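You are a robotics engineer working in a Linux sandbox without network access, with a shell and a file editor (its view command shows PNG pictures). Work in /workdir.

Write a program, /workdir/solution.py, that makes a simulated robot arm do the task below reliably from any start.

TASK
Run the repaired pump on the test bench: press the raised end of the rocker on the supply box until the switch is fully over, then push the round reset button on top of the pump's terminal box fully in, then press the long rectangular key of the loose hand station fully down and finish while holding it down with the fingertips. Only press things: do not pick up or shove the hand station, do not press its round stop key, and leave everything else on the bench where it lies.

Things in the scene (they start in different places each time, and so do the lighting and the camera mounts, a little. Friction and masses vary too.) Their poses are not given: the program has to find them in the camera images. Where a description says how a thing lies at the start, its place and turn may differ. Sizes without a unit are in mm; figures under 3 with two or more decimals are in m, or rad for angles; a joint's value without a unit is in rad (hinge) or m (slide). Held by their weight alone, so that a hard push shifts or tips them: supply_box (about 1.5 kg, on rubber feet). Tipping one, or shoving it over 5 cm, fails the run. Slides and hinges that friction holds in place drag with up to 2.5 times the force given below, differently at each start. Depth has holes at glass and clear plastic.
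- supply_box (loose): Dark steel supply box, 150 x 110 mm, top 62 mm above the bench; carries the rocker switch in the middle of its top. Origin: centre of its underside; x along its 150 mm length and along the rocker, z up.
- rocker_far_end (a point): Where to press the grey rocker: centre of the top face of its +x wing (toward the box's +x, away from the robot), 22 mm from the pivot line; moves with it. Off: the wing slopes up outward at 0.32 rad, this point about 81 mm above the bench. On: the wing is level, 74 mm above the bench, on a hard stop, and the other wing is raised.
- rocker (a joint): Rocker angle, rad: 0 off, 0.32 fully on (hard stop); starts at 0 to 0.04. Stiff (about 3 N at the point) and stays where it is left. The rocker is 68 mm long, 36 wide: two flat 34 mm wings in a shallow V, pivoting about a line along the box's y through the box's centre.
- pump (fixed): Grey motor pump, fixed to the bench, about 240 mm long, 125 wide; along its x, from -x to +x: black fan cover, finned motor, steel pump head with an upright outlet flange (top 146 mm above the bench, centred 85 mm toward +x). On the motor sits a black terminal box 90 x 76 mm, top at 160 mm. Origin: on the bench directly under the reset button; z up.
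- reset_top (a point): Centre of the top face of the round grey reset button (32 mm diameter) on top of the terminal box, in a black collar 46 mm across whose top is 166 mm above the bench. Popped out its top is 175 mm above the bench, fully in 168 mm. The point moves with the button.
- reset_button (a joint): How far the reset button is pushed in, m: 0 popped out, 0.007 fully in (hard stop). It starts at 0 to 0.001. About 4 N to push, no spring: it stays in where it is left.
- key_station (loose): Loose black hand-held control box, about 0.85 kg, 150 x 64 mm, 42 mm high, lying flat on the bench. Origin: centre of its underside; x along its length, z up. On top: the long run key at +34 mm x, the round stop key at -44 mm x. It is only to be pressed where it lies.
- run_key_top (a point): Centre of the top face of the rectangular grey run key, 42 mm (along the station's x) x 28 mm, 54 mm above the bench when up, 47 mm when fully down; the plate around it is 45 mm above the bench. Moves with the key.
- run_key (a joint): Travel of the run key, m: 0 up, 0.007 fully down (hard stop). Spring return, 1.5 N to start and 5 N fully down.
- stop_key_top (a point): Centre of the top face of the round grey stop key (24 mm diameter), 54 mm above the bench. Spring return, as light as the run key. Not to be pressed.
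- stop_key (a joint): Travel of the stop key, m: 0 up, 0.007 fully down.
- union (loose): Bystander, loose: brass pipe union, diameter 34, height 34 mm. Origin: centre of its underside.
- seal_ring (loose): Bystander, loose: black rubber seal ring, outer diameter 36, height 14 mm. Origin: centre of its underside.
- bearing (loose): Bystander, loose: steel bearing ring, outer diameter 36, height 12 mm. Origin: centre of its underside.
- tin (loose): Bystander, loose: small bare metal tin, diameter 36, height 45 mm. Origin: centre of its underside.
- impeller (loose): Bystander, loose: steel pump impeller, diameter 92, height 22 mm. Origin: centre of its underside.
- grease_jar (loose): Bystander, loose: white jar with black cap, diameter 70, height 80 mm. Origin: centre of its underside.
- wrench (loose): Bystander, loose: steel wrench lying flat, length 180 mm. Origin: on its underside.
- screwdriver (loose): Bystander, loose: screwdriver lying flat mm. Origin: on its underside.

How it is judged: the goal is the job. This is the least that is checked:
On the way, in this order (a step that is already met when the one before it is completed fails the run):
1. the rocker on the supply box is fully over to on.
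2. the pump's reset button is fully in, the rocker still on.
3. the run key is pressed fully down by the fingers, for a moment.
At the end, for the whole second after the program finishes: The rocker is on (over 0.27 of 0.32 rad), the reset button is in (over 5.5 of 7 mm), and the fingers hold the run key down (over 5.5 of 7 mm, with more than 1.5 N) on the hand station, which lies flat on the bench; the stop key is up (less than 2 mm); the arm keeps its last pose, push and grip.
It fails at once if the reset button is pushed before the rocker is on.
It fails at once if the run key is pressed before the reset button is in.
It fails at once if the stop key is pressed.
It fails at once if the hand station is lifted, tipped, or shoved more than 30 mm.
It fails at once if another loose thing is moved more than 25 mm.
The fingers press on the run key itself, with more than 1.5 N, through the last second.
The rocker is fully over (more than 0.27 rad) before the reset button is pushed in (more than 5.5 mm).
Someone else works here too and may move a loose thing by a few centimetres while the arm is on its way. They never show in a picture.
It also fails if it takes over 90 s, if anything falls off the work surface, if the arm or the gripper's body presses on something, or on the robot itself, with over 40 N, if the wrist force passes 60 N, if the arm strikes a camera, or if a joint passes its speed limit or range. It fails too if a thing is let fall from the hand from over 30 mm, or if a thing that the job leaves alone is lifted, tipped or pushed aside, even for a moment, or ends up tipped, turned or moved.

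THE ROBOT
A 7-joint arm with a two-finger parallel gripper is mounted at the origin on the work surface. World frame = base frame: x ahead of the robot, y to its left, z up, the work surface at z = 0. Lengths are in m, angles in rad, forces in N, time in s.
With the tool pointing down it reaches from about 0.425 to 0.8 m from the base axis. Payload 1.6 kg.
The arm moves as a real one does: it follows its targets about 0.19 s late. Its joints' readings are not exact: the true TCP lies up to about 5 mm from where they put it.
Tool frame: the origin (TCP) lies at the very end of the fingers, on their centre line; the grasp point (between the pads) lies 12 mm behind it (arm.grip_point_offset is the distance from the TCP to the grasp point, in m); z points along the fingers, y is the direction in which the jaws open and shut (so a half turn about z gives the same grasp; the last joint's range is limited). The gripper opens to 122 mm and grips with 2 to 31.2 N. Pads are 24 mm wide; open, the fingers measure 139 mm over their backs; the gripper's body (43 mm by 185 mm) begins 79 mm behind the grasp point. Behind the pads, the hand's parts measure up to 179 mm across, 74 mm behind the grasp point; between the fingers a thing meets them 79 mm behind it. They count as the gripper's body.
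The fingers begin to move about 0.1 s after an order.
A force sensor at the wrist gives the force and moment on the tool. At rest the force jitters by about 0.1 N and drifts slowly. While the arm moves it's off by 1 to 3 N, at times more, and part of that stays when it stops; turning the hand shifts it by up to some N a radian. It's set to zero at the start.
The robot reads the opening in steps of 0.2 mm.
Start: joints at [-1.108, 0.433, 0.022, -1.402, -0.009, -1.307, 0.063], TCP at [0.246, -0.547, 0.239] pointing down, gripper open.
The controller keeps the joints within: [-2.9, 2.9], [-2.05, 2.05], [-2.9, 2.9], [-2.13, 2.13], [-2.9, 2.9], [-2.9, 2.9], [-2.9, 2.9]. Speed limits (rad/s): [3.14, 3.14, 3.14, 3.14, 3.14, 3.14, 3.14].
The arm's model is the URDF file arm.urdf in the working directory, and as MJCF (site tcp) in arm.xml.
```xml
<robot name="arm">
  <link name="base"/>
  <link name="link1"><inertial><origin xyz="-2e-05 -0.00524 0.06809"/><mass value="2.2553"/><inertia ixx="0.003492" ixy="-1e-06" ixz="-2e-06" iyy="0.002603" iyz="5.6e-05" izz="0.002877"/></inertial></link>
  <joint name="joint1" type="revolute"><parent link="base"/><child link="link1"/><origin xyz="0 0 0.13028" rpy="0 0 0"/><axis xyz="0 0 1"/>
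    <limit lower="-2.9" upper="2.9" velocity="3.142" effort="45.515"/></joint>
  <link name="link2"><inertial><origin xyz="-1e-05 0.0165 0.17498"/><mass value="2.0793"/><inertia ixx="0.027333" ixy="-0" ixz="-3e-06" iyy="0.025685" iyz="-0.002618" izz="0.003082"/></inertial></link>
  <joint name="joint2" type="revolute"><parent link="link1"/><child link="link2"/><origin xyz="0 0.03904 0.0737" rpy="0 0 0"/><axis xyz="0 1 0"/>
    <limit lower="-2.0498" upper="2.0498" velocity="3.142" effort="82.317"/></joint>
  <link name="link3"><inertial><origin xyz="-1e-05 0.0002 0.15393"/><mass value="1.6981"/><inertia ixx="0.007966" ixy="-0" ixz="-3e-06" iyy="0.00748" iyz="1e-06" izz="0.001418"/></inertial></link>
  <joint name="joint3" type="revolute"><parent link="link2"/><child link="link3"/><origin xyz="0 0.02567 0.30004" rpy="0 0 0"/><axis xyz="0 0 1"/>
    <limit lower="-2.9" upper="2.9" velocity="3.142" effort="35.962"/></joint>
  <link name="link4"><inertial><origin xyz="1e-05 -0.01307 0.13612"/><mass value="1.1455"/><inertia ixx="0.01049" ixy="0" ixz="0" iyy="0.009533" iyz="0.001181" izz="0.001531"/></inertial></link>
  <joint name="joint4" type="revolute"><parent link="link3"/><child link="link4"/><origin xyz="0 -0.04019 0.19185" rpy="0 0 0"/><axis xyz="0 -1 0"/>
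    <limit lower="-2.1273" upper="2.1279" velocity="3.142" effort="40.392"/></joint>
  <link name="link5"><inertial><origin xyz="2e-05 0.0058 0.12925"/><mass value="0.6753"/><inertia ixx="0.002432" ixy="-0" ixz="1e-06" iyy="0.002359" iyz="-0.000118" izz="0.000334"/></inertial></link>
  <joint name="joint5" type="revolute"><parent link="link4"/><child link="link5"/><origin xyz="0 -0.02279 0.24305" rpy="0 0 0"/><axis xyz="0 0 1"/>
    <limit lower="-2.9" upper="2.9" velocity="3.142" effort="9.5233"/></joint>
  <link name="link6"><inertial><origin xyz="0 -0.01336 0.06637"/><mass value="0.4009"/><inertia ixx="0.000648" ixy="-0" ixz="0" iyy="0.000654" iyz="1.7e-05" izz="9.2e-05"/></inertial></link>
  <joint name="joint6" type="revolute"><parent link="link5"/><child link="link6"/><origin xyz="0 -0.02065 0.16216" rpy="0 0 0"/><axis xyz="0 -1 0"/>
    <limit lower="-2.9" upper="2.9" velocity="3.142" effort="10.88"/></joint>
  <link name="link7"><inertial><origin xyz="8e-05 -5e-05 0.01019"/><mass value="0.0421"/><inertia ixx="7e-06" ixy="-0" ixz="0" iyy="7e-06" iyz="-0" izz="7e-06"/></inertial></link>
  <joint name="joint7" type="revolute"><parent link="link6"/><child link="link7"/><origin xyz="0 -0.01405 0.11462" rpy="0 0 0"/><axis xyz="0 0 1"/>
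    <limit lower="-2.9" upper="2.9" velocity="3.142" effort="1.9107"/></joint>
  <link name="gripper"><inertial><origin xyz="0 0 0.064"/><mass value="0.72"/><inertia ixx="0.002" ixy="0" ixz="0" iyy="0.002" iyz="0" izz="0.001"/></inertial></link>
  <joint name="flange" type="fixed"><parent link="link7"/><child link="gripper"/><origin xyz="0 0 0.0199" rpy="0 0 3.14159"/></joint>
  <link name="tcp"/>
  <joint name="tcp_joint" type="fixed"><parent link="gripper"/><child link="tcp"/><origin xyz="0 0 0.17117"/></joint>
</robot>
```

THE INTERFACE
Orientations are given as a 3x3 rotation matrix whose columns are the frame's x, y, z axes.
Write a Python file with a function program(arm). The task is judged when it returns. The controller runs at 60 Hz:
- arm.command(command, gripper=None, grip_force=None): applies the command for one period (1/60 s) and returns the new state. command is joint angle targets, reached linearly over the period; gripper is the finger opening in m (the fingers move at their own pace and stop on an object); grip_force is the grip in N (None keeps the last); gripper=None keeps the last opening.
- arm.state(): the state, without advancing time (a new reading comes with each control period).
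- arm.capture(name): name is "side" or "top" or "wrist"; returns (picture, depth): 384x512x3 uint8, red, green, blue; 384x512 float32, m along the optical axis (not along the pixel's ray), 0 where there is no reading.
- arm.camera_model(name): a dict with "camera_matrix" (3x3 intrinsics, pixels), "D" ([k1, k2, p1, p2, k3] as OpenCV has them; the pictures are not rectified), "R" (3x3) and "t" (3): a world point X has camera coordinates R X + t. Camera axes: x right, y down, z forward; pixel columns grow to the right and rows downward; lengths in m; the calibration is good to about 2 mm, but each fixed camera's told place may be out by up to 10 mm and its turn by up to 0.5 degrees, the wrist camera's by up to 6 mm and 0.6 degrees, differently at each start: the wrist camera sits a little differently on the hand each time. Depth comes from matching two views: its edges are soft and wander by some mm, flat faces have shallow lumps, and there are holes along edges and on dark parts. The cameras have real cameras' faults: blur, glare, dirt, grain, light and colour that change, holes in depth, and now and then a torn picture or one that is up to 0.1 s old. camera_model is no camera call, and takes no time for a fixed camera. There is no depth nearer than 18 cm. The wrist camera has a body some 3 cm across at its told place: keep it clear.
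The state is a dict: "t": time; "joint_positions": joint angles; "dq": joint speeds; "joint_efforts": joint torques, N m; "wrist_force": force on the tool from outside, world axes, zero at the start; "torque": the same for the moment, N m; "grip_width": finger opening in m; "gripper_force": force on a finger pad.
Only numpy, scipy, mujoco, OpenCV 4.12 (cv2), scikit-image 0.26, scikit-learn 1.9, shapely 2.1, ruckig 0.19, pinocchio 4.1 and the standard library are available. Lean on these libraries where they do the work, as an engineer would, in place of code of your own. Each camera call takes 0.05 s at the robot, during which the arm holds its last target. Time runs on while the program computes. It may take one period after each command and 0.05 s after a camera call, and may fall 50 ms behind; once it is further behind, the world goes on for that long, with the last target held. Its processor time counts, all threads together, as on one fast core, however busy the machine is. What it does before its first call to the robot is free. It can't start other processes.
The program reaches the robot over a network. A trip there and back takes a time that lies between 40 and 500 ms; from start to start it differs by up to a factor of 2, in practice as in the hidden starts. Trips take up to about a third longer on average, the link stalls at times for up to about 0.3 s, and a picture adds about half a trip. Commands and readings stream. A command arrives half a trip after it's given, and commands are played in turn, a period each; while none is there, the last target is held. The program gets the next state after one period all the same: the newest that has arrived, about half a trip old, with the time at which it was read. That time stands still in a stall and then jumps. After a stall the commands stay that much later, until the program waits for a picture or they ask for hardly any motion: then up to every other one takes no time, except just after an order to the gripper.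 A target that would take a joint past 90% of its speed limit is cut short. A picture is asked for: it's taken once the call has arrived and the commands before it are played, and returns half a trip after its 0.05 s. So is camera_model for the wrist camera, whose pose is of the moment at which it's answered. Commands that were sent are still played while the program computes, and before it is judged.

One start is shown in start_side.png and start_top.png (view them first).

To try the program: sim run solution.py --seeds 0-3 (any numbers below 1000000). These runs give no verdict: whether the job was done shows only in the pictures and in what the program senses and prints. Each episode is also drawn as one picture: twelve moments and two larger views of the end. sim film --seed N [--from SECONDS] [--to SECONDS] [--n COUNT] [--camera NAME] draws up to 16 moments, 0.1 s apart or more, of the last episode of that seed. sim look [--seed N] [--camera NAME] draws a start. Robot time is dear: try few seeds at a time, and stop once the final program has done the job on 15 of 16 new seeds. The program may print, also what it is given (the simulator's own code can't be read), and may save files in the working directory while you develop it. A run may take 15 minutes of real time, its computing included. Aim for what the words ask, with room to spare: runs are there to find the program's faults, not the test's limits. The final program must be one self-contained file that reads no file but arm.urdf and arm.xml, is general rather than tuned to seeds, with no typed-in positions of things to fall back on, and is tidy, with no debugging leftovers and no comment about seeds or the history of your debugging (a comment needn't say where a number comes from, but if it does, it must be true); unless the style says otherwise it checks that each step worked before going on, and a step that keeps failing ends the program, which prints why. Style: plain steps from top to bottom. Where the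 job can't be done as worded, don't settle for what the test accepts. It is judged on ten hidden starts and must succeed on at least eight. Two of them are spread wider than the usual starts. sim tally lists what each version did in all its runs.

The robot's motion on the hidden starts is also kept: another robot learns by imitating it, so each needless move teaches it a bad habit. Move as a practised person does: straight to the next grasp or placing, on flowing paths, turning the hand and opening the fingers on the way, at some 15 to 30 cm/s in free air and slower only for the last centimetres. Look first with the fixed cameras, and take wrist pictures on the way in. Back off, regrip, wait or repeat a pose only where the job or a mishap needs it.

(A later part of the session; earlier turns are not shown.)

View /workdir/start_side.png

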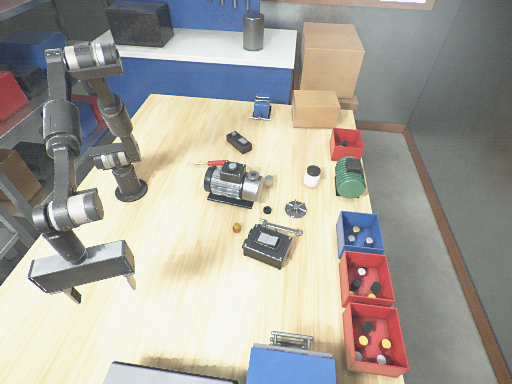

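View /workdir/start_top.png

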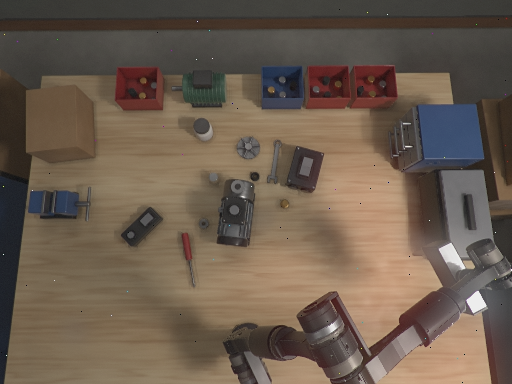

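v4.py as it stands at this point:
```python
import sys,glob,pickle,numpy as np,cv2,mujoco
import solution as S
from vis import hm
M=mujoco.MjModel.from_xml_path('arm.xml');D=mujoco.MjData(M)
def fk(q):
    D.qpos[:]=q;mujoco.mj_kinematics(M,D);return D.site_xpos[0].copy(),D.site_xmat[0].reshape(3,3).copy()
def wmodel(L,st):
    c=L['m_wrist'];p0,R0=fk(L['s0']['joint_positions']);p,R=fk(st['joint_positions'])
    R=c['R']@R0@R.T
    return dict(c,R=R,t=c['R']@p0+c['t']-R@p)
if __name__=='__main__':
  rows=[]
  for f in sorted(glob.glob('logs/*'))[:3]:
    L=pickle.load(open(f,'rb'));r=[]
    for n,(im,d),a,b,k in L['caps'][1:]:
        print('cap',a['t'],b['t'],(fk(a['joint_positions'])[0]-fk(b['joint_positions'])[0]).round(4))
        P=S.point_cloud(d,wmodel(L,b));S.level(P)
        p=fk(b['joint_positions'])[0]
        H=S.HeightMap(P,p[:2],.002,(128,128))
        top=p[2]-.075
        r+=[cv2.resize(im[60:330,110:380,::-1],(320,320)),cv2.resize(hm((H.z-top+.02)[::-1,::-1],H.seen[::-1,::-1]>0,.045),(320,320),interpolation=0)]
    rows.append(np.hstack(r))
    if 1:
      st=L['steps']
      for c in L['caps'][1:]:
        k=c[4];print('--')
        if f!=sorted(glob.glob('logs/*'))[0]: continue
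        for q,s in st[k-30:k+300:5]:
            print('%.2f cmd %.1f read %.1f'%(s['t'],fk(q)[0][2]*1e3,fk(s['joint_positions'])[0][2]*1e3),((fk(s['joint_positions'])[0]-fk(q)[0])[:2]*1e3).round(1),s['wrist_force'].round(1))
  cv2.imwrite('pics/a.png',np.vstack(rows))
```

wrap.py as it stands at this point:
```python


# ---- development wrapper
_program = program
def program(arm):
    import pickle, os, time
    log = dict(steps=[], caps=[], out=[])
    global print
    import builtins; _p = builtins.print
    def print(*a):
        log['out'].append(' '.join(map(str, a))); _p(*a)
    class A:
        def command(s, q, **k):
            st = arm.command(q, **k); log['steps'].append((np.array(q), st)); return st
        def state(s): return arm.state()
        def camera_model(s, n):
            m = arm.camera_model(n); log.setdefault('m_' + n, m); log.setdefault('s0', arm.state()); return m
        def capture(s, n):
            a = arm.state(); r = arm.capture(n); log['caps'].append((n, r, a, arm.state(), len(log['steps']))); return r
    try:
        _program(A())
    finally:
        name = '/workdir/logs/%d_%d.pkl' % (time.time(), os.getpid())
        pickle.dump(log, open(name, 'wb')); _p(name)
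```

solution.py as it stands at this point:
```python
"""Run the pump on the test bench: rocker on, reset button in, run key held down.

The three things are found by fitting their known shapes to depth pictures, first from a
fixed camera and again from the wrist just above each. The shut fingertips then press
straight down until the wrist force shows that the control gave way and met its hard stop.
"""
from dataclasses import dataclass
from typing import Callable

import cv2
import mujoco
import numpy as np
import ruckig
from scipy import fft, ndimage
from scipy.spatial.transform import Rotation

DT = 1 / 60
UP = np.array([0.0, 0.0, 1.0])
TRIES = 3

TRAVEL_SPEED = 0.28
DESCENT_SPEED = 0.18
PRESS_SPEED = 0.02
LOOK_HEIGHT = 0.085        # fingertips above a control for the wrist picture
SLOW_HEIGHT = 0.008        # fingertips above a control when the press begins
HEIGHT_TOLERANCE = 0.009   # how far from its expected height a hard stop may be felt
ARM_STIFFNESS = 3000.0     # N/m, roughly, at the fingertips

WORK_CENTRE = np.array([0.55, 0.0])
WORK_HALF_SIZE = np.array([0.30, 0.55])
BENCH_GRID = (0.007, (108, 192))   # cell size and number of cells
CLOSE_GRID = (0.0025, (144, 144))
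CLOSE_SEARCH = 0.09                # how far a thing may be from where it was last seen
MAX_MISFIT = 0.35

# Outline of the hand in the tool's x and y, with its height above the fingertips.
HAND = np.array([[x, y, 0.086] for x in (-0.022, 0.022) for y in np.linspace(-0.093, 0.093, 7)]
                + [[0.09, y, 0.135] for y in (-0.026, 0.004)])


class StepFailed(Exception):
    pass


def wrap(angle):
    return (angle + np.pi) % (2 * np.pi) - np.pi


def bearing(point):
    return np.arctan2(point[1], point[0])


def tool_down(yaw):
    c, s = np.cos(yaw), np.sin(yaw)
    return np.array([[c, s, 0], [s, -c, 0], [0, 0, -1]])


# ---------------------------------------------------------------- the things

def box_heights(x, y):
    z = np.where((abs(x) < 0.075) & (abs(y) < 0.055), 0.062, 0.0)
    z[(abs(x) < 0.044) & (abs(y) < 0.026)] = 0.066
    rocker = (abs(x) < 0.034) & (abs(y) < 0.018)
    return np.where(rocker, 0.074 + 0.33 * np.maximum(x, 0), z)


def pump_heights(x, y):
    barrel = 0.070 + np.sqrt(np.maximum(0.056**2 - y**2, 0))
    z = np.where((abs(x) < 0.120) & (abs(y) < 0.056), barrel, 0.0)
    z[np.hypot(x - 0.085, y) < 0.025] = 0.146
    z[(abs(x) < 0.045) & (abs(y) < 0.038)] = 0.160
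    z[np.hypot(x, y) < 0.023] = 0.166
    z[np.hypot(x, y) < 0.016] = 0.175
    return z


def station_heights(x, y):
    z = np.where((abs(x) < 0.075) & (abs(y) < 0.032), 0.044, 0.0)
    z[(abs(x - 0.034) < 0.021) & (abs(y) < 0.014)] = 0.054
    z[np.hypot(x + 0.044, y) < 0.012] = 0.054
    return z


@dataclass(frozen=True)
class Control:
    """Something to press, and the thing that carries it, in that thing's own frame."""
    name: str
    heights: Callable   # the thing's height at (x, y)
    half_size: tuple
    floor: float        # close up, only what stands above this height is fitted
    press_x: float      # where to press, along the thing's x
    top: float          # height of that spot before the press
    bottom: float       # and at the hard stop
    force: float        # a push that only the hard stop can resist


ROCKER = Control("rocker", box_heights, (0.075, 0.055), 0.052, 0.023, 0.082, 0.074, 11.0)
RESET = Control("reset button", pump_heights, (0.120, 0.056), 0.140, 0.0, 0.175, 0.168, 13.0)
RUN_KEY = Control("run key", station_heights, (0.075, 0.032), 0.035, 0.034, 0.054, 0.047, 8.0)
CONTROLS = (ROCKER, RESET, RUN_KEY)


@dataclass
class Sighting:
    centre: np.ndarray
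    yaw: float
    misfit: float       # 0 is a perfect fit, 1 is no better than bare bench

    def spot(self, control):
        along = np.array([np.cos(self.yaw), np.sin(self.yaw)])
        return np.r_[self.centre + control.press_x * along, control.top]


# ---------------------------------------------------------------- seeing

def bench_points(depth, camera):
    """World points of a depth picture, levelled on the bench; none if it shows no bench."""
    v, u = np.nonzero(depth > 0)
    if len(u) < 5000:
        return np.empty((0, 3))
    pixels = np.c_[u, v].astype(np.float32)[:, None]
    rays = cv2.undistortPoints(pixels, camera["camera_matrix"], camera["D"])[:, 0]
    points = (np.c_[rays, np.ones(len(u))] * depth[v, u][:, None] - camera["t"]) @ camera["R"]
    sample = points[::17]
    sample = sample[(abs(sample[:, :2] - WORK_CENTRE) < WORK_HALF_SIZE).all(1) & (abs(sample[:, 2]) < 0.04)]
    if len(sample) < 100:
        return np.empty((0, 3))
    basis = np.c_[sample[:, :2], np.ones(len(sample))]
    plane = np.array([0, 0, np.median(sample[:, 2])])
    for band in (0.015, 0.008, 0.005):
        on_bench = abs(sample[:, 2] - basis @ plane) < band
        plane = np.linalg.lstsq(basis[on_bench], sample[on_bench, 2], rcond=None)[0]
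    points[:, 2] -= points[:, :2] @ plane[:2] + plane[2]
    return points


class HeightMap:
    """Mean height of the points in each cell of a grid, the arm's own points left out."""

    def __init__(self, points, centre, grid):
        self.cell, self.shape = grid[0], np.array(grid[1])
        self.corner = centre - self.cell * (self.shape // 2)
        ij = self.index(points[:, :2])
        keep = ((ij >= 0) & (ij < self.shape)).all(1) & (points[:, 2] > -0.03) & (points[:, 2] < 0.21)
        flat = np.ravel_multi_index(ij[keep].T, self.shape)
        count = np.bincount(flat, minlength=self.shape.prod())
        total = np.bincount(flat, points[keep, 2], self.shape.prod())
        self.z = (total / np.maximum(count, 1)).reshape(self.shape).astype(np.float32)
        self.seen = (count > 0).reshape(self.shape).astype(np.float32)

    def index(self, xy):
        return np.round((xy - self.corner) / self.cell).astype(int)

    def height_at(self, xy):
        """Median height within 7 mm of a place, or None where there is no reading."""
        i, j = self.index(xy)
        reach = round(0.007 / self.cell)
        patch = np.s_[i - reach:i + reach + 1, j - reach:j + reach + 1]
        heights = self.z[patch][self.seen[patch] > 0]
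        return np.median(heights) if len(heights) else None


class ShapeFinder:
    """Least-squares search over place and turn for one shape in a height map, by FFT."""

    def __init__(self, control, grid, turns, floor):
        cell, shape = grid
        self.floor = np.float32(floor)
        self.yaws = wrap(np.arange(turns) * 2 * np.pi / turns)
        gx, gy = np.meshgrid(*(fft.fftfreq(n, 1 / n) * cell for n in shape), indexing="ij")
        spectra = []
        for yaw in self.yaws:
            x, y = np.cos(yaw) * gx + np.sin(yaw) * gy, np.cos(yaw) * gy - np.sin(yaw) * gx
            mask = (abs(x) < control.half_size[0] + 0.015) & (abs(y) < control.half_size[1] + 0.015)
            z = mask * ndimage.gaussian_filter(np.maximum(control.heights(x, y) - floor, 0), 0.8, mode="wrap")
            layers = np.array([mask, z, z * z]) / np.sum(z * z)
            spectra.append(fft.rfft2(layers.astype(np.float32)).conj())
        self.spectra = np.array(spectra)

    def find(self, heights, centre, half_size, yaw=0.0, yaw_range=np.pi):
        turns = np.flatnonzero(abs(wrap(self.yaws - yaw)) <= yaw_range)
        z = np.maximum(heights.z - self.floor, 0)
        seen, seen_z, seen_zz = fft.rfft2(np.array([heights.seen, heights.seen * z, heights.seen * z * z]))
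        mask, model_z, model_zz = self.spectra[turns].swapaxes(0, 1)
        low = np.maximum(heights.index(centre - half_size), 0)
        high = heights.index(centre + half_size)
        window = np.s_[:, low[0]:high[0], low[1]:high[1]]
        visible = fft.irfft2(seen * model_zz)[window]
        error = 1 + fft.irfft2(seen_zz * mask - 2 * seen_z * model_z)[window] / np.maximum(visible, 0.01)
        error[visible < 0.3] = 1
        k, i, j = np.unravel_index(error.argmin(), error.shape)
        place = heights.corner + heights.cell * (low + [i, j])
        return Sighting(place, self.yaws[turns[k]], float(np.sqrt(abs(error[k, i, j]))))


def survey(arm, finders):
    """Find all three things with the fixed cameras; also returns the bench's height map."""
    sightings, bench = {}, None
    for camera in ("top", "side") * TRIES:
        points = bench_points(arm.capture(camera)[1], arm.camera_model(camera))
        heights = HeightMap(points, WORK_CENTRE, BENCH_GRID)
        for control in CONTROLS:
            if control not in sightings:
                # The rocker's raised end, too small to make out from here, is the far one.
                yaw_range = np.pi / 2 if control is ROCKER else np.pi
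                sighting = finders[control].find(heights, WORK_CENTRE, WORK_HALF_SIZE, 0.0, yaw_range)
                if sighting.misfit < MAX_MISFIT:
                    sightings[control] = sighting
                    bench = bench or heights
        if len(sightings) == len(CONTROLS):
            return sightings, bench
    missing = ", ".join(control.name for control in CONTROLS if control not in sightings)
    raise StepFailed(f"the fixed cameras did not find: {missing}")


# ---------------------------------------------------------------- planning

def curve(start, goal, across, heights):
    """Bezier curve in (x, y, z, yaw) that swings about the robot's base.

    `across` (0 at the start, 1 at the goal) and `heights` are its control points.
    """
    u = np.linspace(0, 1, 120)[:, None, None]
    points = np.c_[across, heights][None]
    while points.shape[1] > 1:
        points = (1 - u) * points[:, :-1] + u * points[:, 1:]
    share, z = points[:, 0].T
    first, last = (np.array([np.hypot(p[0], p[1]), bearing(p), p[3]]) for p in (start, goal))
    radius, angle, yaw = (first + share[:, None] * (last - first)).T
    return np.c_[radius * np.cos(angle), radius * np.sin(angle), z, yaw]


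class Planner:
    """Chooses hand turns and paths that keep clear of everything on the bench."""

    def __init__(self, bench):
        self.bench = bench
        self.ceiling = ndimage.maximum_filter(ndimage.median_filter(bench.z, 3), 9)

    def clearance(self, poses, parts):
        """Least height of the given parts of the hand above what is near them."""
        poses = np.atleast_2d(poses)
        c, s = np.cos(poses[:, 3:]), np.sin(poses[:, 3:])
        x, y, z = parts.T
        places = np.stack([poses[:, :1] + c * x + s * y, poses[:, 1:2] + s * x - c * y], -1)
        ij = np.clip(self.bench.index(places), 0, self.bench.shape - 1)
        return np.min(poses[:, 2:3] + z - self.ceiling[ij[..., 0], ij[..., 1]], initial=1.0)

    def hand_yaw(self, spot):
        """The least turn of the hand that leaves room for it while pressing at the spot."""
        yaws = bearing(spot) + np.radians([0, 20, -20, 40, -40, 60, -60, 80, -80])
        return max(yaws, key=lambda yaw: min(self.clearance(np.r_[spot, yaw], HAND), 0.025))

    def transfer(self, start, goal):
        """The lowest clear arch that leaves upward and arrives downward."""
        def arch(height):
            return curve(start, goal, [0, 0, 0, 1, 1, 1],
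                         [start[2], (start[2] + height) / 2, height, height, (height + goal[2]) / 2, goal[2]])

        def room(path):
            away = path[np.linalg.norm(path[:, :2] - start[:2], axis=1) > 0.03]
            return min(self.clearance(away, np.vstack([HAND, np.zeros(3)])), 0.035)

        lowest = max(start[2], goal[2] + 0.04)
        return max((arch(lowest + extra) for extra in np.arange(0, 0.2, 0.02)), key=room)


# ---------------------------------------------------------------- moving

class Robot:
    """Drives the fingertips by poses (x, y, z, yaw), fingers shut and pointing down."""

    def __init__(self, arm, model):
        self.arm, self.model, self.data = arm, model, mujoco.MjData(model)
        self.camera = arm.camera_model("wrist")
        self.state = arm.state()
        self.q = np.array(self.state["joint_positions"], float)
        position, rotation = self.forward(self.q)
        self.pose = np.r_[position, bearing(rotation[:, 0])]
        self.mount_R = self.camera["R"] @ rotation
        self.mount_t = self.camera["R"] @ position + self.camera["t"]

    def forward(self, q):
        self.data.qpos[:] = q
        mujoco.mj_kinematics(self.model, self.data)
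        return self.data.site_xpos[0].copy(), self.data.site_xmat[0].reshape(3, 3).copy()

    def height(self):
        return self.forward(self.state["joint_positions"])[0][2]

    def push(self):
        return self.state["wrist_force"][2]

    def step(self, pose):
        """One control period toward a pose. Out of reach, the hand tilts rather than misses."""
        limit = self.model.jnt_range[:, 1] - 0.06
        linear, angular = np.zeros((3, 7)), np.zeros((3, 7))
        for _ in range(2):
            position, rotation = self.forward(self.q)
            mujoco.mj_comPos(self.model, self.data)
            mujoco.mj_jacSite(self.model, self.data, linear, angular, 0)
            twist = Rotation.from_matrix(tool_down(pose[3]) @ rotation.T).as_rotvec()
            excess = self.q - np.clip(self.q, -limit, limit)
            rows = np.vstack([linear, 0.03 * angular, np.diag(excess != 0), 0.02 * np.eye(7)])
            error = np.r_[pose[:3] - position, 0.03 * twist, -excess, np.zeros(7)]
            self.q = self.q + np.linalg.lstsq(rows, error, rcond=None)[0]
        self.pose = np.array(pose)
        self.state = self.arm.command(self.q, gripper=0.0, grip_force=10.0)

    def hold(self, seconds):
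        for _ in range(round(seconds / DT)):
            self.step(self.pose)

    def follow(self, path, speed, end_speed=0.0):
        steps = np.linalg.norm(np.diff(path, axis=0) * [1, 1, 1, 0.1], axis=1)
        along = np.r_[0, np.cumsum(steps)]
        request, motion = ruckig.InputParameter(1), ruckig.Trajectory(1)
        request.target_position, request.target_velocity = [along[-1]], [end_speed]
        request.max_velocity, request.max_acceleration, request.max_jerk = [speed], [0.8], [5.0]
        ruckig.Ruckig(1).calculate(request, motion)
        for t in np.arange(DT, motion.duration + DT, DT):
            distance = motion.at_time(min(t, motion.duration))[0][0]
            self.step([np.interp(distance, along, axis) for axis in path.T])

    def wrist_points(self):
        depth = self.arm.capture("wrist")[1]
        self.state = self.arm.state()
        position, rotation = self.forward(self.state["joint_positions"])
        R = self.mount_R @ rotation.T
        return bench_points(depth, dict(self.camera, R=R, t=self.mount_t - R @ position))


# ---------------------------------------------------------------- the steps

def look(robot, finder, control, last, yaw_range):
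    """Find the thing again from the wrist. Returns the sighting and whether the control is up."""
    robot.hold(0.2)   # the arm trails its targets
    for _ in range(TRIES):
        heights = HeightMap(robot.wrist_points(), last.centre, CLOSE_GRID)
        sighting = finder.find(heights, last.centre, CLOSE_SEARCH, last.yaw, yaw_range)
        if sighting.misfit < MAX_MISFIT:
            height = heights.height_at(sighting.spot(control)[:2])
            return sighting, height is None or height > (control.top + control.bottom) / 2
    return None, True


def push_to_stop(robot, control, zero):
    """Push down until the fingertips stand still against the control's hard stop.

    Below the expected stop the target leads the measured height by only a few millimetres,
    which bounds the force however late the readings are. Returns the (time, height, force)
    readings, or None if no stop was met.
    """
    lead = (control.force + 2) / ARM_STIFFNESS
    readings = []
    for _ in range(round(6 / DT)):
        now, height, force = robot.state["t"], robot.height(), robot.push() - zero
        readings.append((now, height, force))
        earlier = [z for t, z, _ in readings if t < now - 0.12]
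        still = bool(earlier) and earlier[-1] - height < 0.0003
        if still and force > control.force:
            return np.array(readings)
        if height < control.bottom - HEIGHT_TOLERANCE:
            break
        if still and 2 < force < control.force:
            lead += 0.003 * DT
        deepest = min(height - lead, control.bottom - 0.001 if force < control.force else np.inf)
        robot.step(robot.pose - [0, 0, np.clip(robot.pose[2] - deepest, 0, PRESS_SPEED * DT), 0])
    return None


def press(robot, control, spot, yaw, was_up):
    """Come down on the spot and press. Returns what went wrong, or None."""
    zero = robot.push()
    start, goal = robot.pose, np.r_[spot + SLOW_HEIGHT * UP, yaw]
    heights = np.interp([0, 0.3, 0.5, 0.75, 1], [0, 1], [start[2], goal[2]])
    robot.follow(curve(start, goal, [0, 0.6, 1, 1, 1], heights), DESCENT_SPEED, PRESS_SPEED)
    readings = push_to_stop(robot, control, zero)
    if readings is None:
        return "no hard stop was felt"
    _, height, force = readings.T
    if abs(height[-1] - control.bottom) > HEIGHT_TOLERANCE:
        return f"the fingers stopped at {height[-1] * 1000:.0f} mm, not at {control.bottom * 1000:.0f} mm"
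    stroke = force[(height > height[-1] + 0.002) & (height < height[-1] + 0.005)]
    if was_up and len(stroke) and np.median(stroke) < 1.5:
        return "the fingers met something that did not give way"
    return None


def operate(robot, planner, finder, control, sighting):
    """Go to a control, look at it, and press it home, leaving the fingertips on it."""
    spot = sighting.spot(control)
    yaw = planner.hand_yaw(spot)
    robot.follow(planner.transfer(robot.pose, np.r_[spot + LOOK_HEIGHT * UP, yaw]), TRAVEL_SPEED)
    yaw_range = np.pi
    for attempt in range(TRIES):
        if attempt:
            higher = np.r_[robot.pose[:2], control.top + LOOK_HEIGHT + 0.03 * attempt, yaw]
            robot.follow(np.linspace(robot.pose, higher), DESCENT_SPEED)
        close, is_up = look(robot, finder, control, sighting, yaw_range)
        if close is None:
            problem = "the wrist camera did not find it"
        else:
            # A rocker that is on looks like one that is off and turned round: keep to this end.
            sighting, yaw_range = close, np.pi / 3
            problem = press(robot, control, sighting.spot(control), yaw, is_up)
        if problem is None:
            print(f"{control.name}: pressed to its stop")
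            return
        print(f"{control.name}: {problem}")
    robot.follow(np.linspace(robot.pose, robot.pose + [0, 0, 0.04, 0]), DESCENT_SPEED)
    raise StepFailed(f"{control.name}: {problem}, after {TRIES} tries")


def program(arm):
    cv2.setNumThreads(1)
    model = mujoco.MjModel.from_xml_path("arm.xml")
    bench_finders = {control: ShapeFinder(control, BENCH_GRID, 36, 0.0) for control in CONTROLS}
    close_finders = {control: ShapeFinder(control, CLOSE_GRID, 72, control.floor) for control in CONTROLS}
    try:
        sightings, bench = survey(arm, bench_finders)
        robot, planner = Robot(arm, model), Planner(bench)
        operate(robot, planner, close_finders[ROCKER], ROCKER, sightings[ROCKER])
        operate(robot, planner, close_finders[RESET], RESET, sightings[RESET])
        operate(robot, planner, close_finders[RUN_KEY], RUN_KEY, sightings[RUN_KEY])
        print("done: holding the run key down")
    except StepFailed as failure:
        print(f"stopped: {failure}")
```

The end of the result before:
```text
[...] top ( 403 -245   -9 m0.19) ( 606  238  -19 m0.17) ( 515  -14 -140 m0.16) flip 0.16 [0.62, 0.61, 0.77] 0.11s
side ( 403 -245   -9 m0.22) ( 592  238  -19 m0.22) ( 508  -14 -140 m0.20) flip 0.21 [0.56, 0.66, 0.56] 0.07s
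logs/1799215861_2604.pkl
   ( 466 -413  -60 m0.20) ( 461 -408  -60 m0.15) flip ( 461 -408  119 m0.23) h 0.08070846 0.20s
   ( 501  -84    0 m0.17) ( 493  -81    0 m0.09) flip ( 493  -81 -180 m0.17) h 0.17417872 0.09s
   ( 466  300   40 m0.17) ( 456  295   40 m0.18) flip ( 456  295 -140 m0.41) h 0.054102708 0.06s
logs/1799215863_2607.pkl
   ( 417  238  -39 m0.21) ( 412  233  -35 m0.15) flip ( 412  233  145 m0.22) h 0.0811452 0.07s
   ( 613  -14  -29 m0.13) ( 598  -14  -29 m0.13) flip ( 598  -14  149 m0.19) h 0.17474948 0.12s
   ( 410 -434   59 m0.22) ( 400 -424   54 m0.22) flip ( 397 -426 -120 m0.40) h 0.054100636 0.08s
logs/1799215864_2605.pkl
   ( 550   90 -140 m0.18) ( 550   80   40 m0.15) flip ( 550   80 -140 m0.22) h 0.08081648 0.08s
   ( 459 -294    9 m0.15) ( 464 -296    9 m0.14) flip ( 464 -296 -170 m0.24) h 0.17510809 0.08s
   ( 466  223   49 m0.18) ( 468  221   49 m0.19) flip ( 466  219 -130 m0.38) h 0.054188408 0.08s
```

```bash
cd /workdir; python - <<'E'
s=open('solution.py').read()
a=s.index('def survey(');b=s.index('# ---------------------------------------------------------------- planning')
s=s[:a]+'''def run_key_yaw(picture, camera, station):
    """Which way round the station lies, from the pattern of its grey keys on the black top."""
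    x, y = np.mgrid[-0.076:0.0761:0.002, -0.030:0.0301:0.002]
    places = np.dstack([x, y, np.zeros_like(x)]) @ Rotation.from_euler("z", station.yaw).as_matrix().T
    places += np.r_[station.centre, RUN_KEY.top]
    pixels = cv2.projectPoints(places.reshape(-1, 3), cv2.Rodrigues(camera["R"])[0], camera["t"],
                               camera["camera_matrix"], camera["D"])[0]
    grey = cv2.cvtColor(picture, cv2.COLOR_RGB2GRAY).astype(np.float32)
    view = cv2.remap(grey, pixels.reshape(*x.shape, 2).astype(np.float32), None, cv2.INTER_LINEAR)
    keys = cv2.GaussianBlur((station_heights(x, y) > 0.05).astype(np.float32), (0, 0), 1.2)[6:-6, 5:-5]
    ahead, reverse = (cv2.matchTemplate(view, pattern, cv2.TM_CCOEFF_NORMED).max()
                      for pattern in (keys, cv2.flip(keys, -1)))
    return station.yaw if ahead >= reverse else wrap(station.yaw + np.pi)


def survey(arm, finders):
    """Find all three things with the fixed cameras; also returns the bench's height map."""
    sightings = {}
    for name in ("top", "side") * TRIES:
        picture, depth = arm.capture(name)
        camera = arm.camera_model(name)
        heights = HeightMap(bench_points(depth, camera), WORK_CENTRE, BENCH_GRID)
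        for control in [control for control in CONTROLS if control not in sightings]:
            # The rocker's raised end, too small to make out from here, is the far one.
            yaw_range = np.pi / 2 if control is ROCKER else np.pi
            sighting = finders[control].find(heights, WORK_CENTRE, WORK_HALF_SIZE, 0.0, yaw_range)
            if sighting.misfit > MAX_MISFIT:
                continue
            if control is RUN_KEY:
                sighting.yaw = run_key_yaw(picture, camera, sighting)
            if control is RESET:
                bench = heights   # the pump is the obstacle that the map must show
            sightings[control] = sighting
        if len(sightings) == len(CONTROLS):
            return sightings, bench
    missing = ", ".join(control.name for control in CONTROLS if control not in sightings)
    raise StepFailed(f"the fixed cameras did not find: {missing}")


'''+s[b:]
s=s.replace('MAX_MISFIT = 0.35','MAX_MISFIT = 0.4')
s=s.replace('''    def hand_yaw(self, spot):
        """The least turn of the hand that leaves room for it while pressing at the spot."""
        yaws = bearing(spot) + np''','''    def hand_yaw(self, spot, preferred):
        """The least turn from the preferred one that leaves the hand room to press at the spot."""
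        yaws = preferred + np''')
s=s.replace('planner.hand_yaw(spot)','planner.hand_yaw(spot, bearing(spot))')
s=s.replace('''            problem = press(robot, control, sighting.spot(control), yaw, is_up)''','''            spot = sighting.spot(control)
            yaw = planner.hand_yaw(spot, yaw)
            problem = press(robot, control, spot, yaw, is_up)''')
open('solution.py','w').write(s)
E
cat > v6.py <<'E'
from v4 import *
src=open('solution.py').read().replace("    return station.yaw if ahead","    print('  %.2f %.2f'%(ahead,reverse),end='')\n    return station.yaw if ahead")
import types,sys;T=types.ModuleType('T');sys.modules['T']=T;exec(src,T.__dict__)
F=T.ShapeFinder(T.RUN_KEY,T.BENCH_GRID,36,0)
def t(im,d,m):
    s=F.find(T.HeightMap(T.bench_points(d,m),T.WORK_CENTRE,T.BENCH_GRID),T.WORK_CENTRE,T.WORK_HALF_SIZE)
    print(' ->%5d'%np.degrees(T.run_key_yaw(im,m,s)),end=' |')
for f in sorted(glob.glob('data/p*')):
    o=pickle.load(open(f,'rb'))
    for x in o['top']+o['side']: t(*x)
    print()
for f in sorted(glob.glob('logs/*')):
    L=pickle.load(open(f,'rb'));t(*L['caps'][0][1],L['m_top']);print()
E
python v6.py
cat > wrap.py <<'E'


# ---- development wrapper
_program, _look, _pts, _survey = program, look, push_to_stop, survey
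def _fmt(s): return 'None' if s is None else '(%d %d %d m%.2f)' % (*(s.centre * 1e3), np.degrees(s.yaw), s.misfit)
def look(robot, finder, control, last, yr):
    r = _look(robot, finder, control, last, yr)
    print('  look t=%.1f' % robot.state['t'], _fmt(last), _fmt(r[0]), r[1], 'shift', None if r[0] is None else ((r[0].centre - last.centre) * 1e3).round(), 'turn %d' % np.degrees(robot.pose[3] - bearing(robot.pose)))
    return r
def push_to_stop(robot, control, zero):
    r = _pts(robot, control, zero)
    if r is not None:
        t, h, f = r.T
        print('  push %.1fs stop err %.1f F %.1f stroke F %.1f zero %.1f' % (t[-1] - t[0], (h[-1] - control.bottom) * 1e3, f[-1], np.median(f[(h > h[-1] + .002) & (h < h[-1] + .005)]), zero))
    return r
def program(arm):
    import pickle, os, time
    log = dict(steps=[], caps=[])
    class A:
        def command(s, q, **k):
            st = arm.command(q, **k); log['steps'].append((np.array(q), st)); return st
        def state(s): return arm.state()
        def camera_model(s, n):
            m = arm.camera_model(n); log.setdefault('m_' + n, m)
            if n == 'wrist': log.setdefault('s0', arm.state())
            return m
        def capture(s, n):
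            a = arm.state(); r = arm.capture(n); log['caps'].append((n, r, a, arm.state(), len(log['steps']))); return r
    try:
        _program(A())
        log['end'] = arm.capture('wrist'); log['end2'] = arm.capture('wrist'); print('  final force', arm.state()['wrist_force'].round(1))
    finally:
        name = '/workdir/logs/%d_%d.pkl' % (time.time(), os.getpid())
        pickle.dump(log, open(name, 'wb')); print(name)
E
cat solution.py wrap.py > dev.py
```

```text
  0.93 0.40 ->   49 |  0.93 0.40 ->   49 |  0.55 0.18 ->   49 |
  0.85 0.48 ->   40 |  0.85 0.48 ->   40 |  0.35 0.24 ->   40 |
  0.91 0.37 ->   59 |  0.92 0.36 ->   59 |  0.85 0.35 ->   59 |
  0.37 0.88 ->  -90 |  0.88 0.37 ->  -90 |  0.81 0.57 ->  -90 |
  0.85 0.43 ->  -60 |  0.85 0.42 ->  -60 |  0.84 0.29 ->  -60 |
  0.94 0.35 -> -140 |  0.94 0.35 -> -140 |  0.32 -0.06 -> -140 |
  0.85 0.49 ->   40 |
  0.90 0.39 ->   59 |
  0.93 0.40 ->   49 |
```

```bash
cd /workdir; sim run dev.py --seeds 1,6,7,8 || sim run dev.py --seeds 5-8
```

```text
seed 1: ran (21.47 s, 0.27 s of it while the program computed)
  peaks (forces smoothed over 0.04 s; joint_speed as a share of its limit): {'wrist_N': 16.91, 'joint_speed': 0.19}
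  printed:
      look t=4.4 (543 83 40 m0.20) (550 88 40 m0.16) True shift [7. 5.] turn 0
      push 2.0s stop err 0.5 F 11.5 stroke F 3.9 zero 1.6
    rocker: pressed to its stop
      look t=10.5 (459 -294 9 m0.14) (466 -296 9 m0.13) True shift [ 8. -3.] turn 0
      push 2.3s stop err 0.5 F 13.4 stroke F 8.1 zero 1.1
    reset button: pressed to its stop
      look t=17.1 (466 223 49 m0.19) (468 219 49 m0.18) True shift [ 3. -5.] turn 0
      push 1.5s stop err 0.4 F 8.1 stroke F 3.5 zero 0.9
    run key: pressed to its stop
    done: holding the run key down
      final force [-3.  -0.4 14.9]
    /workdir/logs/1799216181_5424.pkl
seed 6: ran (20.33 s, 0.23 s of it while the program computed)
  peaks (forces smoothed over 0.04 s; joint_speed as a share of its limit): {'wrist_N': 22.45, 'joint_speed': 0.2}
  printed:
      look t=3.4 (445 -280 40 m0.21) (445 -272 45 m0.17) True shift [0. 8.] turn 0
      push 1.8s stop err 0.4 F 11.2 stroke F 4.8 zero 1.2
    rocker: pressed to its stop
      look t=9.8 (417 238 -9 m0.15) (414 240 -9 m0.13) True shift [-3.  3.] turn 0
      push 1.8s stop err 1.1 F 15.1 stroke F 4.7 zero 0.7
    reset button: pressed to its stop
      look t=15.3 (501 -91 -180 m0.17) (498 -88 175 m0.18) True shift [-3.  3.] turn 0
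      push 1.7s stop err 0.2 F 8.9 stroke F 3.7 zero 0.8
    run key: pressed to its stop
    done: holding the run key down
      final force [-5.3  0.8 19.7]
    /workdir/logs/1799216182_5425.pkl
seed 7: ran (18.89 s, 0.44 s of it while the program computed)
  peaks (forces smoothed over 0.04 s; joint_speed as a share of its limit): {'wrist_N': 19.63, 'joint_speed': 0.23}
  printed:
      look t=2.9 (501 -364 -29 m0.18) (503 -356 -29 m0.15) True shift [2. 8.] turn 0
      push 1.9s stop err 0.2 F 11.3 stroke F 3.6 zero 0.8
    rocker: pressed to its stop
      look t=8.8 (473 21 -180 m0.17) (470 23 0 m0.10) True shift [-3.  3.] turn 0
      push 1.6s stop err 0.9 F 13.7 stroke F 5.1 zero 0.9
    reset button: pressed to its stop
      look t=14.1 (438 392 9 m0.17) (440 392 9 m0.20) True shift [3. 0.] turn 0
      push 1.6s stop err 0.5 F 8.1 stroke F 3.7 zero 0.6
    run key: pressed to its stop
    done: holding the run key down
      final force [-3.6 -2.2 13.2]
    /workdir/logs/1799216181_5428.pkl
seed 8: ran (23.15 s, 0.31 s of it while the program computed)
  peaks (forces smoothed over 0.04 s; joint_speed as a share of its limit): {'wrist_N': 20.94, 'joint_speed': 0.18}
  printed:
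      look t=5.7 (473 307 29 m0.23) (468 317 24 m0.14) True shift [-5. 10.] turn 0
      push 2.2s stop err 0.8 F 11.0 stroke F 5.9 zero -0.1
    rocker: pressed to its stop
      look t=13.1 (375 -301 -9 m0.12) (377 -288 -9 m0.10) True shift [ 3. 13.] turn 0
      push 2.0s stop err 0.7 F 13.2 stroke F 7.2 zero 0.6
    reset button: pressed to its stop
      look t=18.3 (487 -70 160 m0.18) (487 -60 165 m0.19) True shift [ 0. 10.] turn 0
      push 1.6s stop err 0.1 F 8.3 stroke F 3.1 zero 0.8
    run key: pressed to its stop
    done: holding the run key down
      final force [-3.   0.7 20.6]
    /workdir/logs/1799216186_5430.pkl
seed 1 drawn, picture: /workdir/pics/film_13_1.png
seed 6 drawn, picture: /workdir/pics/film_13_6.png
seed 7 drawn, picture: /workdir/pics/film_13_7.png
seed 8 drawn, picture: /workdir/pics/film_13_8.png
4 run
```

```bash
cd /workdir; cat > v7.py <<'E'
import sys
from v4 import *
fs=sorted(glob.glob('logs/*'))[-int(sys.argv[1]):]
rows=[];ends=[]
for f in fs:
    L=pickle.load(open(f,'rb'))
    t=np.array([s['t'] for q,s in L['steps']]);P=np.array([fk(s['joint_positions'])[0] for q,s in L['steps']]);C=np.array([fk(q)[0] for q,s in L['steps']]);F=np.array([s['wrist_force'] for q,s in L['steps']])
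    im=np.full((240,1500,3),255,np.uint8)
    def pl(x,y,c): cv2.polylines(im,[np.c_[x,235-y].astype(np.int32)],False,c,1,cv2.LINE_AA)
    tt=np.arange(t[0],t[-1],.05);Pi=np.array([np.interp(tt,t,a) for a in P.T]).T;v=np.linalg.norm(np.gradient(Pi,.05,axis=0),axis=1)
    for k in range(0,240,50): pl(np.array([0,1500]),np.array([k,k]),(225,225,225))
    for k in range(26): pl(np.array([k*40,k*40]),np.array([0,240]),(225,225,225))
    pl(tt*40,v*500,(0,150,0));pl(t*40,P[:,2]*700,(255,0,0));pl(t*40,F[:,2]*5,(0,0,255))
    pl(1270-P[:,1]*400,P[:,2]*700,(0,0,0))
    rows.append(im)
    if 'end' in L: ends.append(cv2.resize(L['end'][0][150:300,180:330,::-1],(240,240),interpolation=cv2.INTER_CUBIC))
    else: ends.append(np.zeros((240,240,3),np.uint8))
cv2.imwrite('pics/a.png',np.hstack([np.vstack(rows),np.vstack(ends)]))
E
python v7.py 4
```

View /workdir/pics/a.png

View /workdir/pics/film_13_8.png

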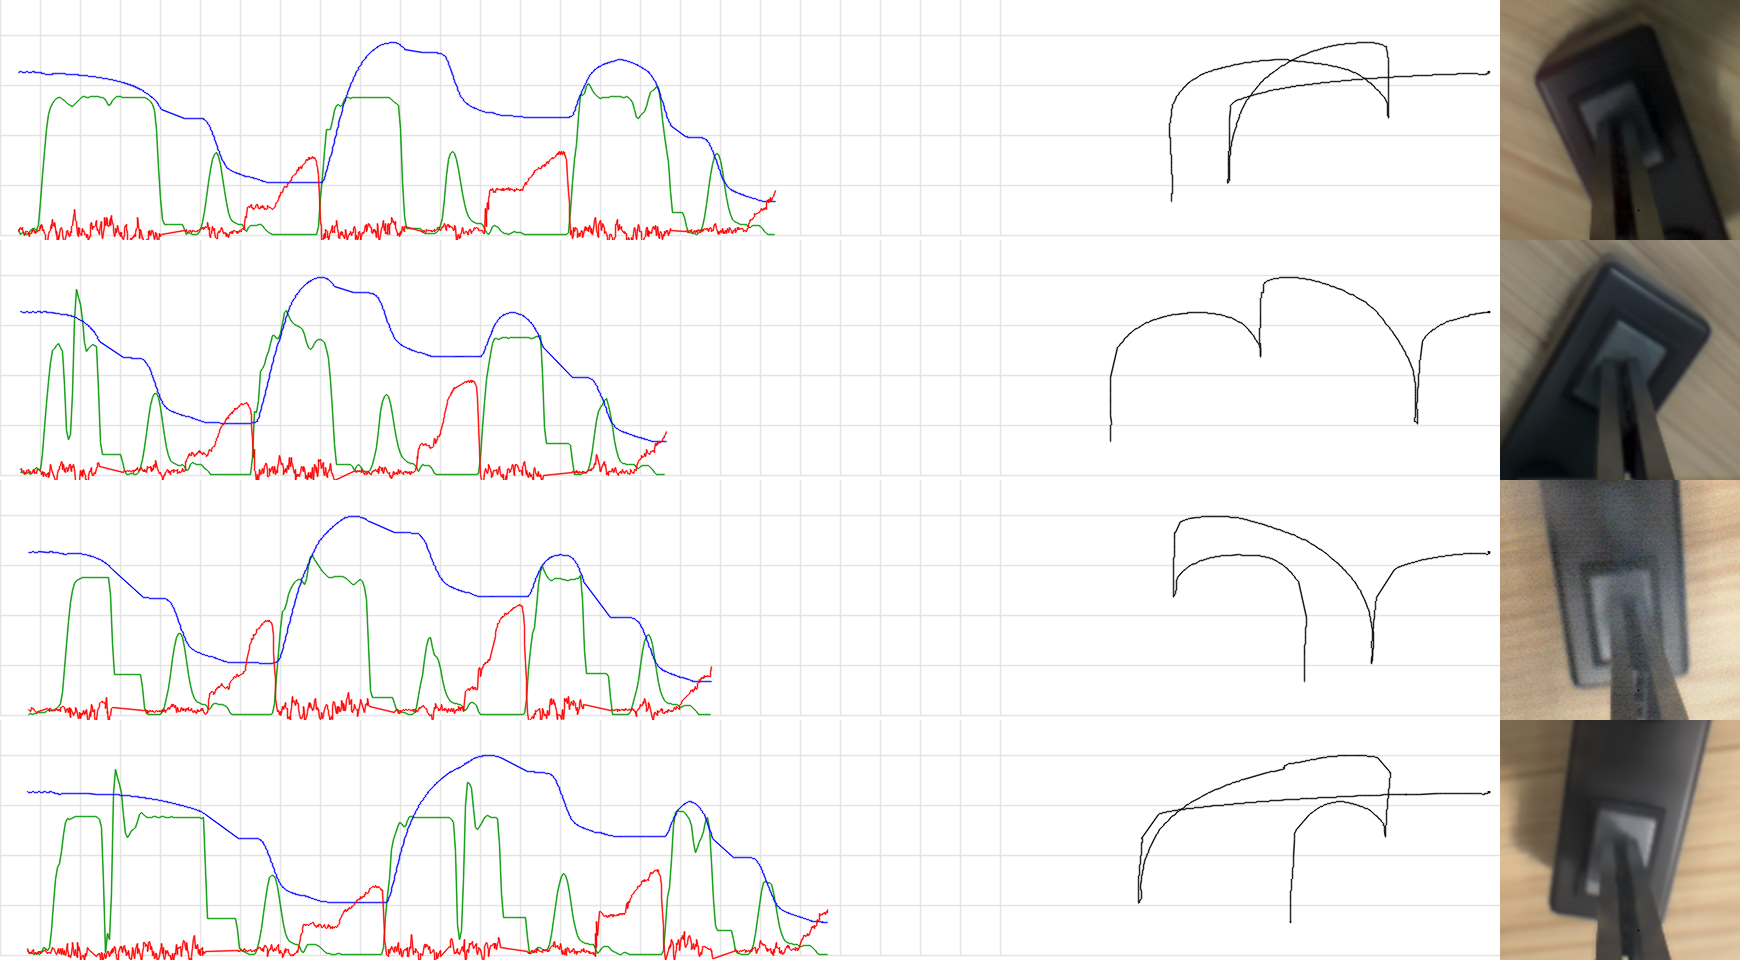

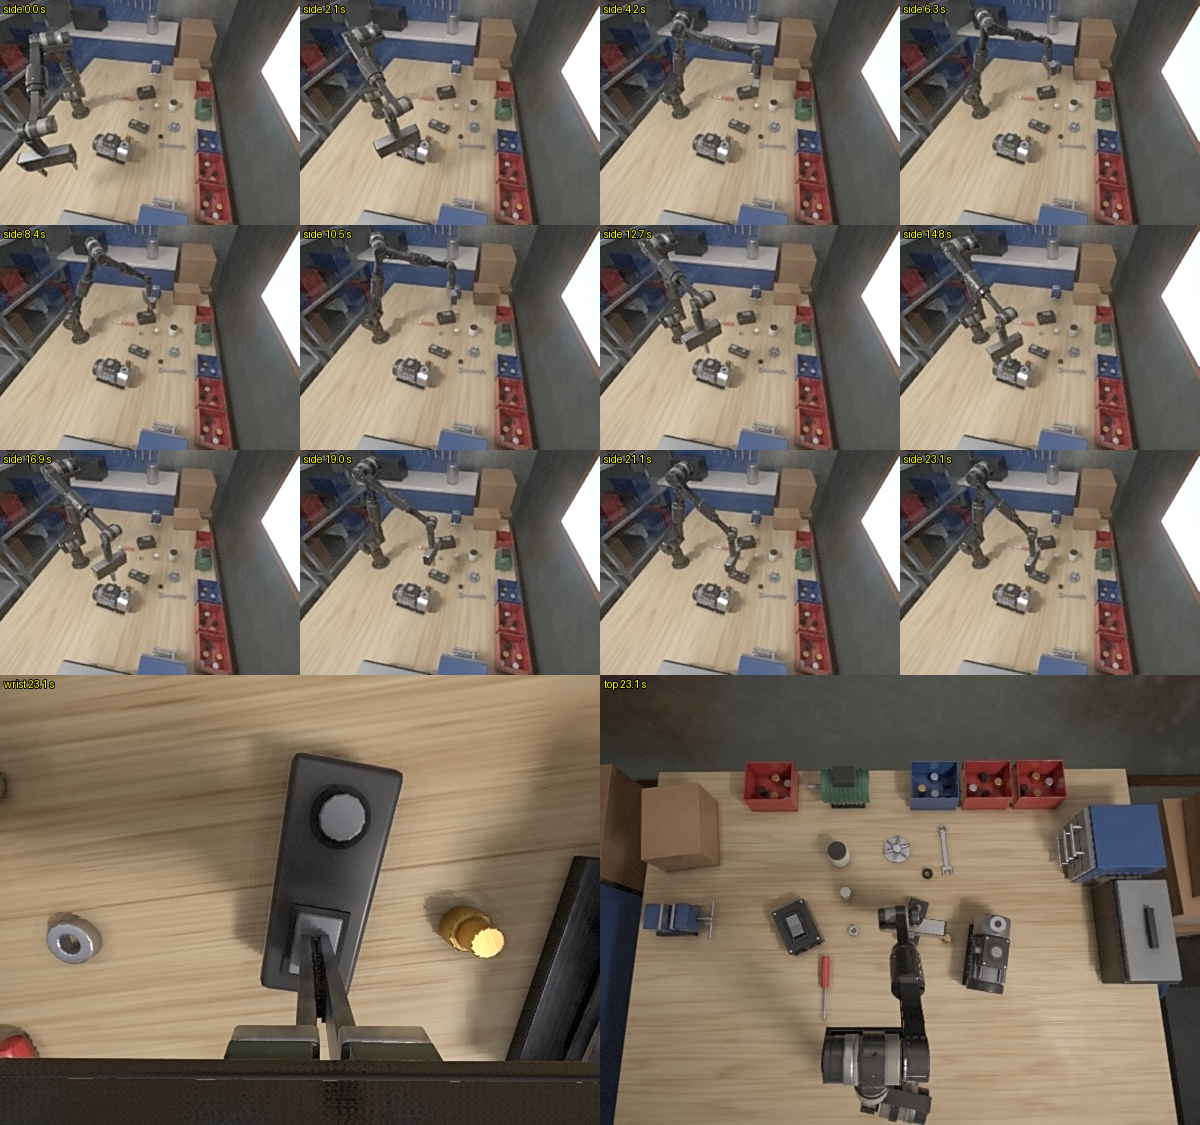

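```bash
cd /workdir; python - <<'E'
s=open('solution.py').read()
a=s.index('def push_to_stop(');b=s.index('def press(')
s=s[:a]+'''def push_to_stop(robot, control, zero):
    """Push down until the fingertips stand still against the control's hard stop.

    The target runs to just below the expected stop. Beyond that it leads the measured height
    by only a few millimetres, which bounds the force however late the readings are.
    Returns the (time, height, force) readings, or None if no stop was met.
    """
    lead = (control.force + 2) / ARM_STIFFNESS
    expected = control.bottom - 0.6 * lead
    readings = []
    for _ in range(round(6 / DT)):
        now, height, force = robot.state["t"], robot.height(), robot.push() - zero
        readings.append((now, height, force))
        _, old_height, old_force = next((r for r in reversed(readings) if r[0] < now - 0.12), (0, np.inf, 0))
        still = old_height - height < 0.0003
        if still and force > control.force:
            return np.array(readings)
        if height < control.bottom - HEIGHT_TOLERANCE:
            break
        if still and force - old_force < 0.3:
            lead += 0.005 * DT   # the arm is softer here than reckoned
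        deepest = height - lead if force > control.force else min(height - lead, expected)
        robot.step(robot.pose - [0, 0, np.clip(robot.pose[2] - deepest, 0, PRESS_SPEED * DT), 0])
    return None


'''+s[b:]
s=s.replace('PRESS_SPEED = 0.02\n','PRESS_SPEED = 0.025\n')
open('solution.py','w').write(s)
w=open('wrap.py').read()
w=w.replace("log['end2'] = arm.capture('wrist');","log['end2'] = arm.capture('top');")
open('wrap.py','w').write(w)
open('inj.py','w').write('''
_l2, _s2, _n = look, survey, {}
def survey(arm, f):
    s, b = _s2(arm, f)
    s[ROCKER].centre = s[ROCKER].centre + [-0.035, 0.035]
    s[RUN_KEY].centre = s[RUN_KEY].centre + [0.04, -0.03]
    return s, b
def look(robot, finder, control, last, yr):
    r = _l2(robot, finder, control, last, yr)
    _n[control] = _n.get(control, 0) + 1
    if _n[control] == 1 and r[0] is not None and control is not RESET:
        r[0].centre = r[0].centre + (-0.04 if control is ROCKER else -0.036) * np.array([np.cos(r[0].yaw), np.sin(r[0].yaw)])
    return r
''')
E
cat solution.py wrap.py > dev.py; cat solution.py wrap.py inj.py > dev_inj.py; sim run dev_inj.py --seeds 9-10 | grep -v drawn;  sim run dev.py --seeds 11-14 | grep -v drawn
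```

```text
seed 9: ran (31.12 s, 0.29 s of it while the program computed)
  peaks (forces smoothed over 0.04 s; joint_speed as a share of its limit): {'wrist_N': 19.57, 'joint_speed': 0.19}
  printed:
      look t=3.4 (466 -322 29 m0.18) (498 -364 35 m0.15) True shift [ 32. -42.] turn 0
      push 2.6s stop err 0.3 F 11.1 stroke F 0.1 zero 0.6
    rocker: the fingers met something that did not give way
      look t=8.9 (465 -387 35 m0.15) (498 -364 35 m0.15) True shift [33. 22.] turn 5
      push 2.1s stop err 0.2 F 11.0 stroke F 3.6 zero 0.4
    rocker: pressed to its stop
      look t=15.2 (571 48 20 m0.12) (566 38 20 m0.12) True shift [ -5. -10.] turn 0
      push 2.7s stop err 0.7 F 13.1 stroke F 7.6 zero 0.9
    reset button: pressed to its stop
      look t=21.0 (506 208 40 m0.17) (456 230 40 m0.19) True shift [-50.  23.] turn 0
      push 2.1s stop err -4.6 F 8.5 stroke F 0.2 zero 0.5
    run key: the fingers met something that did not give way
      look t=26.2 (428 207 40 m0.19) (458 234 40 m0.18) True shift [30. 28.] turn -3
      push 1.3s stop err 0.4 F 8.8 stroke F 3.5 zero 0.3
    run key: pressed to its stop
    done: holding the run key down
      final force [-2.6 -0.6 12.7]
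    /workdir/logs/1799216305_9401.pkl
seed 10: ran (26.32 s, 0.25 s of it while the program computed)
  peaks (forces smoothed over 0.04 s; joint_speed as a share of its limit): {'wrist_N': 17.54, 'joint_speed': 0.2}
  printed:
      look t=3.8 (557 -175 -29 m0.18) (592 -207 -25 m0.14) True shift [ 35. -32.] turn 0
      push 2.7s stop err 0.4 F 11.1 stroke F -0.8 zero 1.4
    rocker: the fingers met something that did not give way
      look t=9.1 (555 -190 -25 m0.14) (590 -203 -25 m0.14) True shift [ 35. -12.] turn 1
      push 2.4s stop err 0.3 F 11.0 stroke F 3.6 zero 1.0
    rocker: pressed to its stop
      look t=15.3 (613 62 20 m0.14) (608 60 15 m0.12) True shift [-5. -3.] turn 0
      push 2.6s stop err 0.6 F 13.2 stroke F 7.6 zero -0.1
    reset button: pressed to its stop
      look t=21.4 (569 376 -170 m0.23) (524 396 -170 m0.21) True shift [-45.  20.] turn 0
      push 1.6s stop err 0.1 F 8.6 stroke F 3.6 zero 0.8
    run key: pressed to its stop
    done: holding the run key down
      final force [-1.2 -3.7 12. ]
    /workdir/logs/1799216298_9400.pkl
2 run
seed 11: ran (24.49 s, 0.26 s of it while the program computed)
  peaks (forces smoothed over 0.04 s; joint_speed as a share of its limit): {'wrist_N': 15.92, 'joint_speed': 0.22}
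  printed:
      look t=6.0 (354 406 -29 m0.23) (361 396 -29 m0.15) True shift [  8. -10.] turn 0
      push 1.3s stop err 1.0 F 11.2 stroke F 4.3 zero 0.8
    rocker: pressed to its stop
      look t=13.0 (536 -413 -39 m0.17) (533 -410 -35 m0.12) True shift [-2.  3.] turn 0
      push 2.9s stop err 0.1 F 13.0 stroke F 5.8 zero 0.7
    reset button: pressed to its stop
      look t=20.0 (529 14 130 m0.18) (531 16 130 m0.21) True shift [3. 3.] turn 0
      push 1.3s stop err 0.2 F 10.3 stroke F 4.0 zero 0.8
    run key: pressed to its stop
    done: holding the run key down
      final force [-4.2 -0.3 15.6]
    /workdir/logs/1799216359_11604.pkl
seed 12: ran (18.38 s, 0.38 s of it while the program computed)
  peaks (forces smoothed over 0.04 s; joint_speed as a share of its limit): {'wrist_N': 14.72, 'joint_speed': 0.19}
  printed:
      look t=3.7 (634 -189 -39 m0.20) (634 -201 -39 m0.15) True shift [  0. -12.] turn 0
      push 2.1s stop err 0.2 F 11.1 stroke F 3.0 zero 1.1
    rocker: pressed to its stop
      look t=9.3 (557 28 -9 m0.15) (554 18 -14 m0.13) True shift [ -3. -10.] turn 0
      push 1.5s stop err 0.7 F 13.0 stroke F 4.9 zero 0.7
    reset button: pressed to its stop
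      look t=14.1 (592 300 -19 m0.21) (587 293 -14 m0.20) True shift [-5. -7.] turn 0
      push 1.5s stop err 0.2 F 8.1 stroke F 2.8 zero 1.3
    run key: pressed to its stop
    done: holding the run key down
      final force [-2.2 -1.  10.3]
    /workdir/logs/1799216350_11605.pkl
seed 13: ran (18.75 s, 0.47 s of it while the program computed)
  peaks (forces smoothed over 0.04 s; joint_speed as a share of its limit): {'wrist_N': 16.04, 'joint_speed': 0.19}
  printed:
      look t=3.5 (564 -182 -39 m0.21) (554 -192 -35 m0.16) True shift [-10. -10.] turn 0
      push 1.6s stop err 0.4 F 11.0 stroke F 3.8 zero 0.9
    rocker: pressed to its stop
      look t=8.9 (585 126 -9 m0.18) (577 113 -4 m0.11) True shift [ -7. -12.] turn 0
      push 2.3s stop err 0.7 F 13.1 stroke F 7.8 zero 0.4
    reset button: pressed to its stop
      look t=14.5 (508 406 -69 m0.19) (503 396 -69 m0.18) True shift [ -5. -10.] turn 0
      push 1.4s stop err 0.4 F 8.6 stroke F 2.7 zero 0.9
    run key: pressed to its stop
    done: holding the run key down
      final force [-1.1 -1.9 11.2]
    /workdir/logs/1799216350_11609.pkl
seed 14: ran (21.62 s, 0.3 s of it while the program computed)
  peaks (forces smoothed over 0.04 s; joint_speed as a share of its limit): {'wrist_N': 14.42, 'joint_speed': 0.21}
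  printed:
      look t=4.4 (501 0 40 m0.19) (501 -2 35 m0.15) True shift [ 0. -3.] turn 0
      push 1.3s stop err 0.6 F 11.1 stroke F 4.6 zero -0.2
    rocker: pressed to its stop
      look t=9.3 (648 -210 -180 m0.16) (640 -220 4 m0.11) True shift [ -7. -10.] turn 0
      push 3.0s stop err 0.3 F 13.1 stroke F 8.2 zero 0.8
    reset button: pressed to its stop
      look t=16.6 (641 259 99 m0.22) (638 241 95 m0.21) True shift [ -2. -17.] turn 0
      push 1.8s stop err 0.2 F 8.2 stroke F 2.5 zero 0.7
    run key: pressed to its stop
    done: holding the run key down
      final force [-1.7  0.  10.3]
    /workdir/logs/1799216355_11607.pkl
4 run
```

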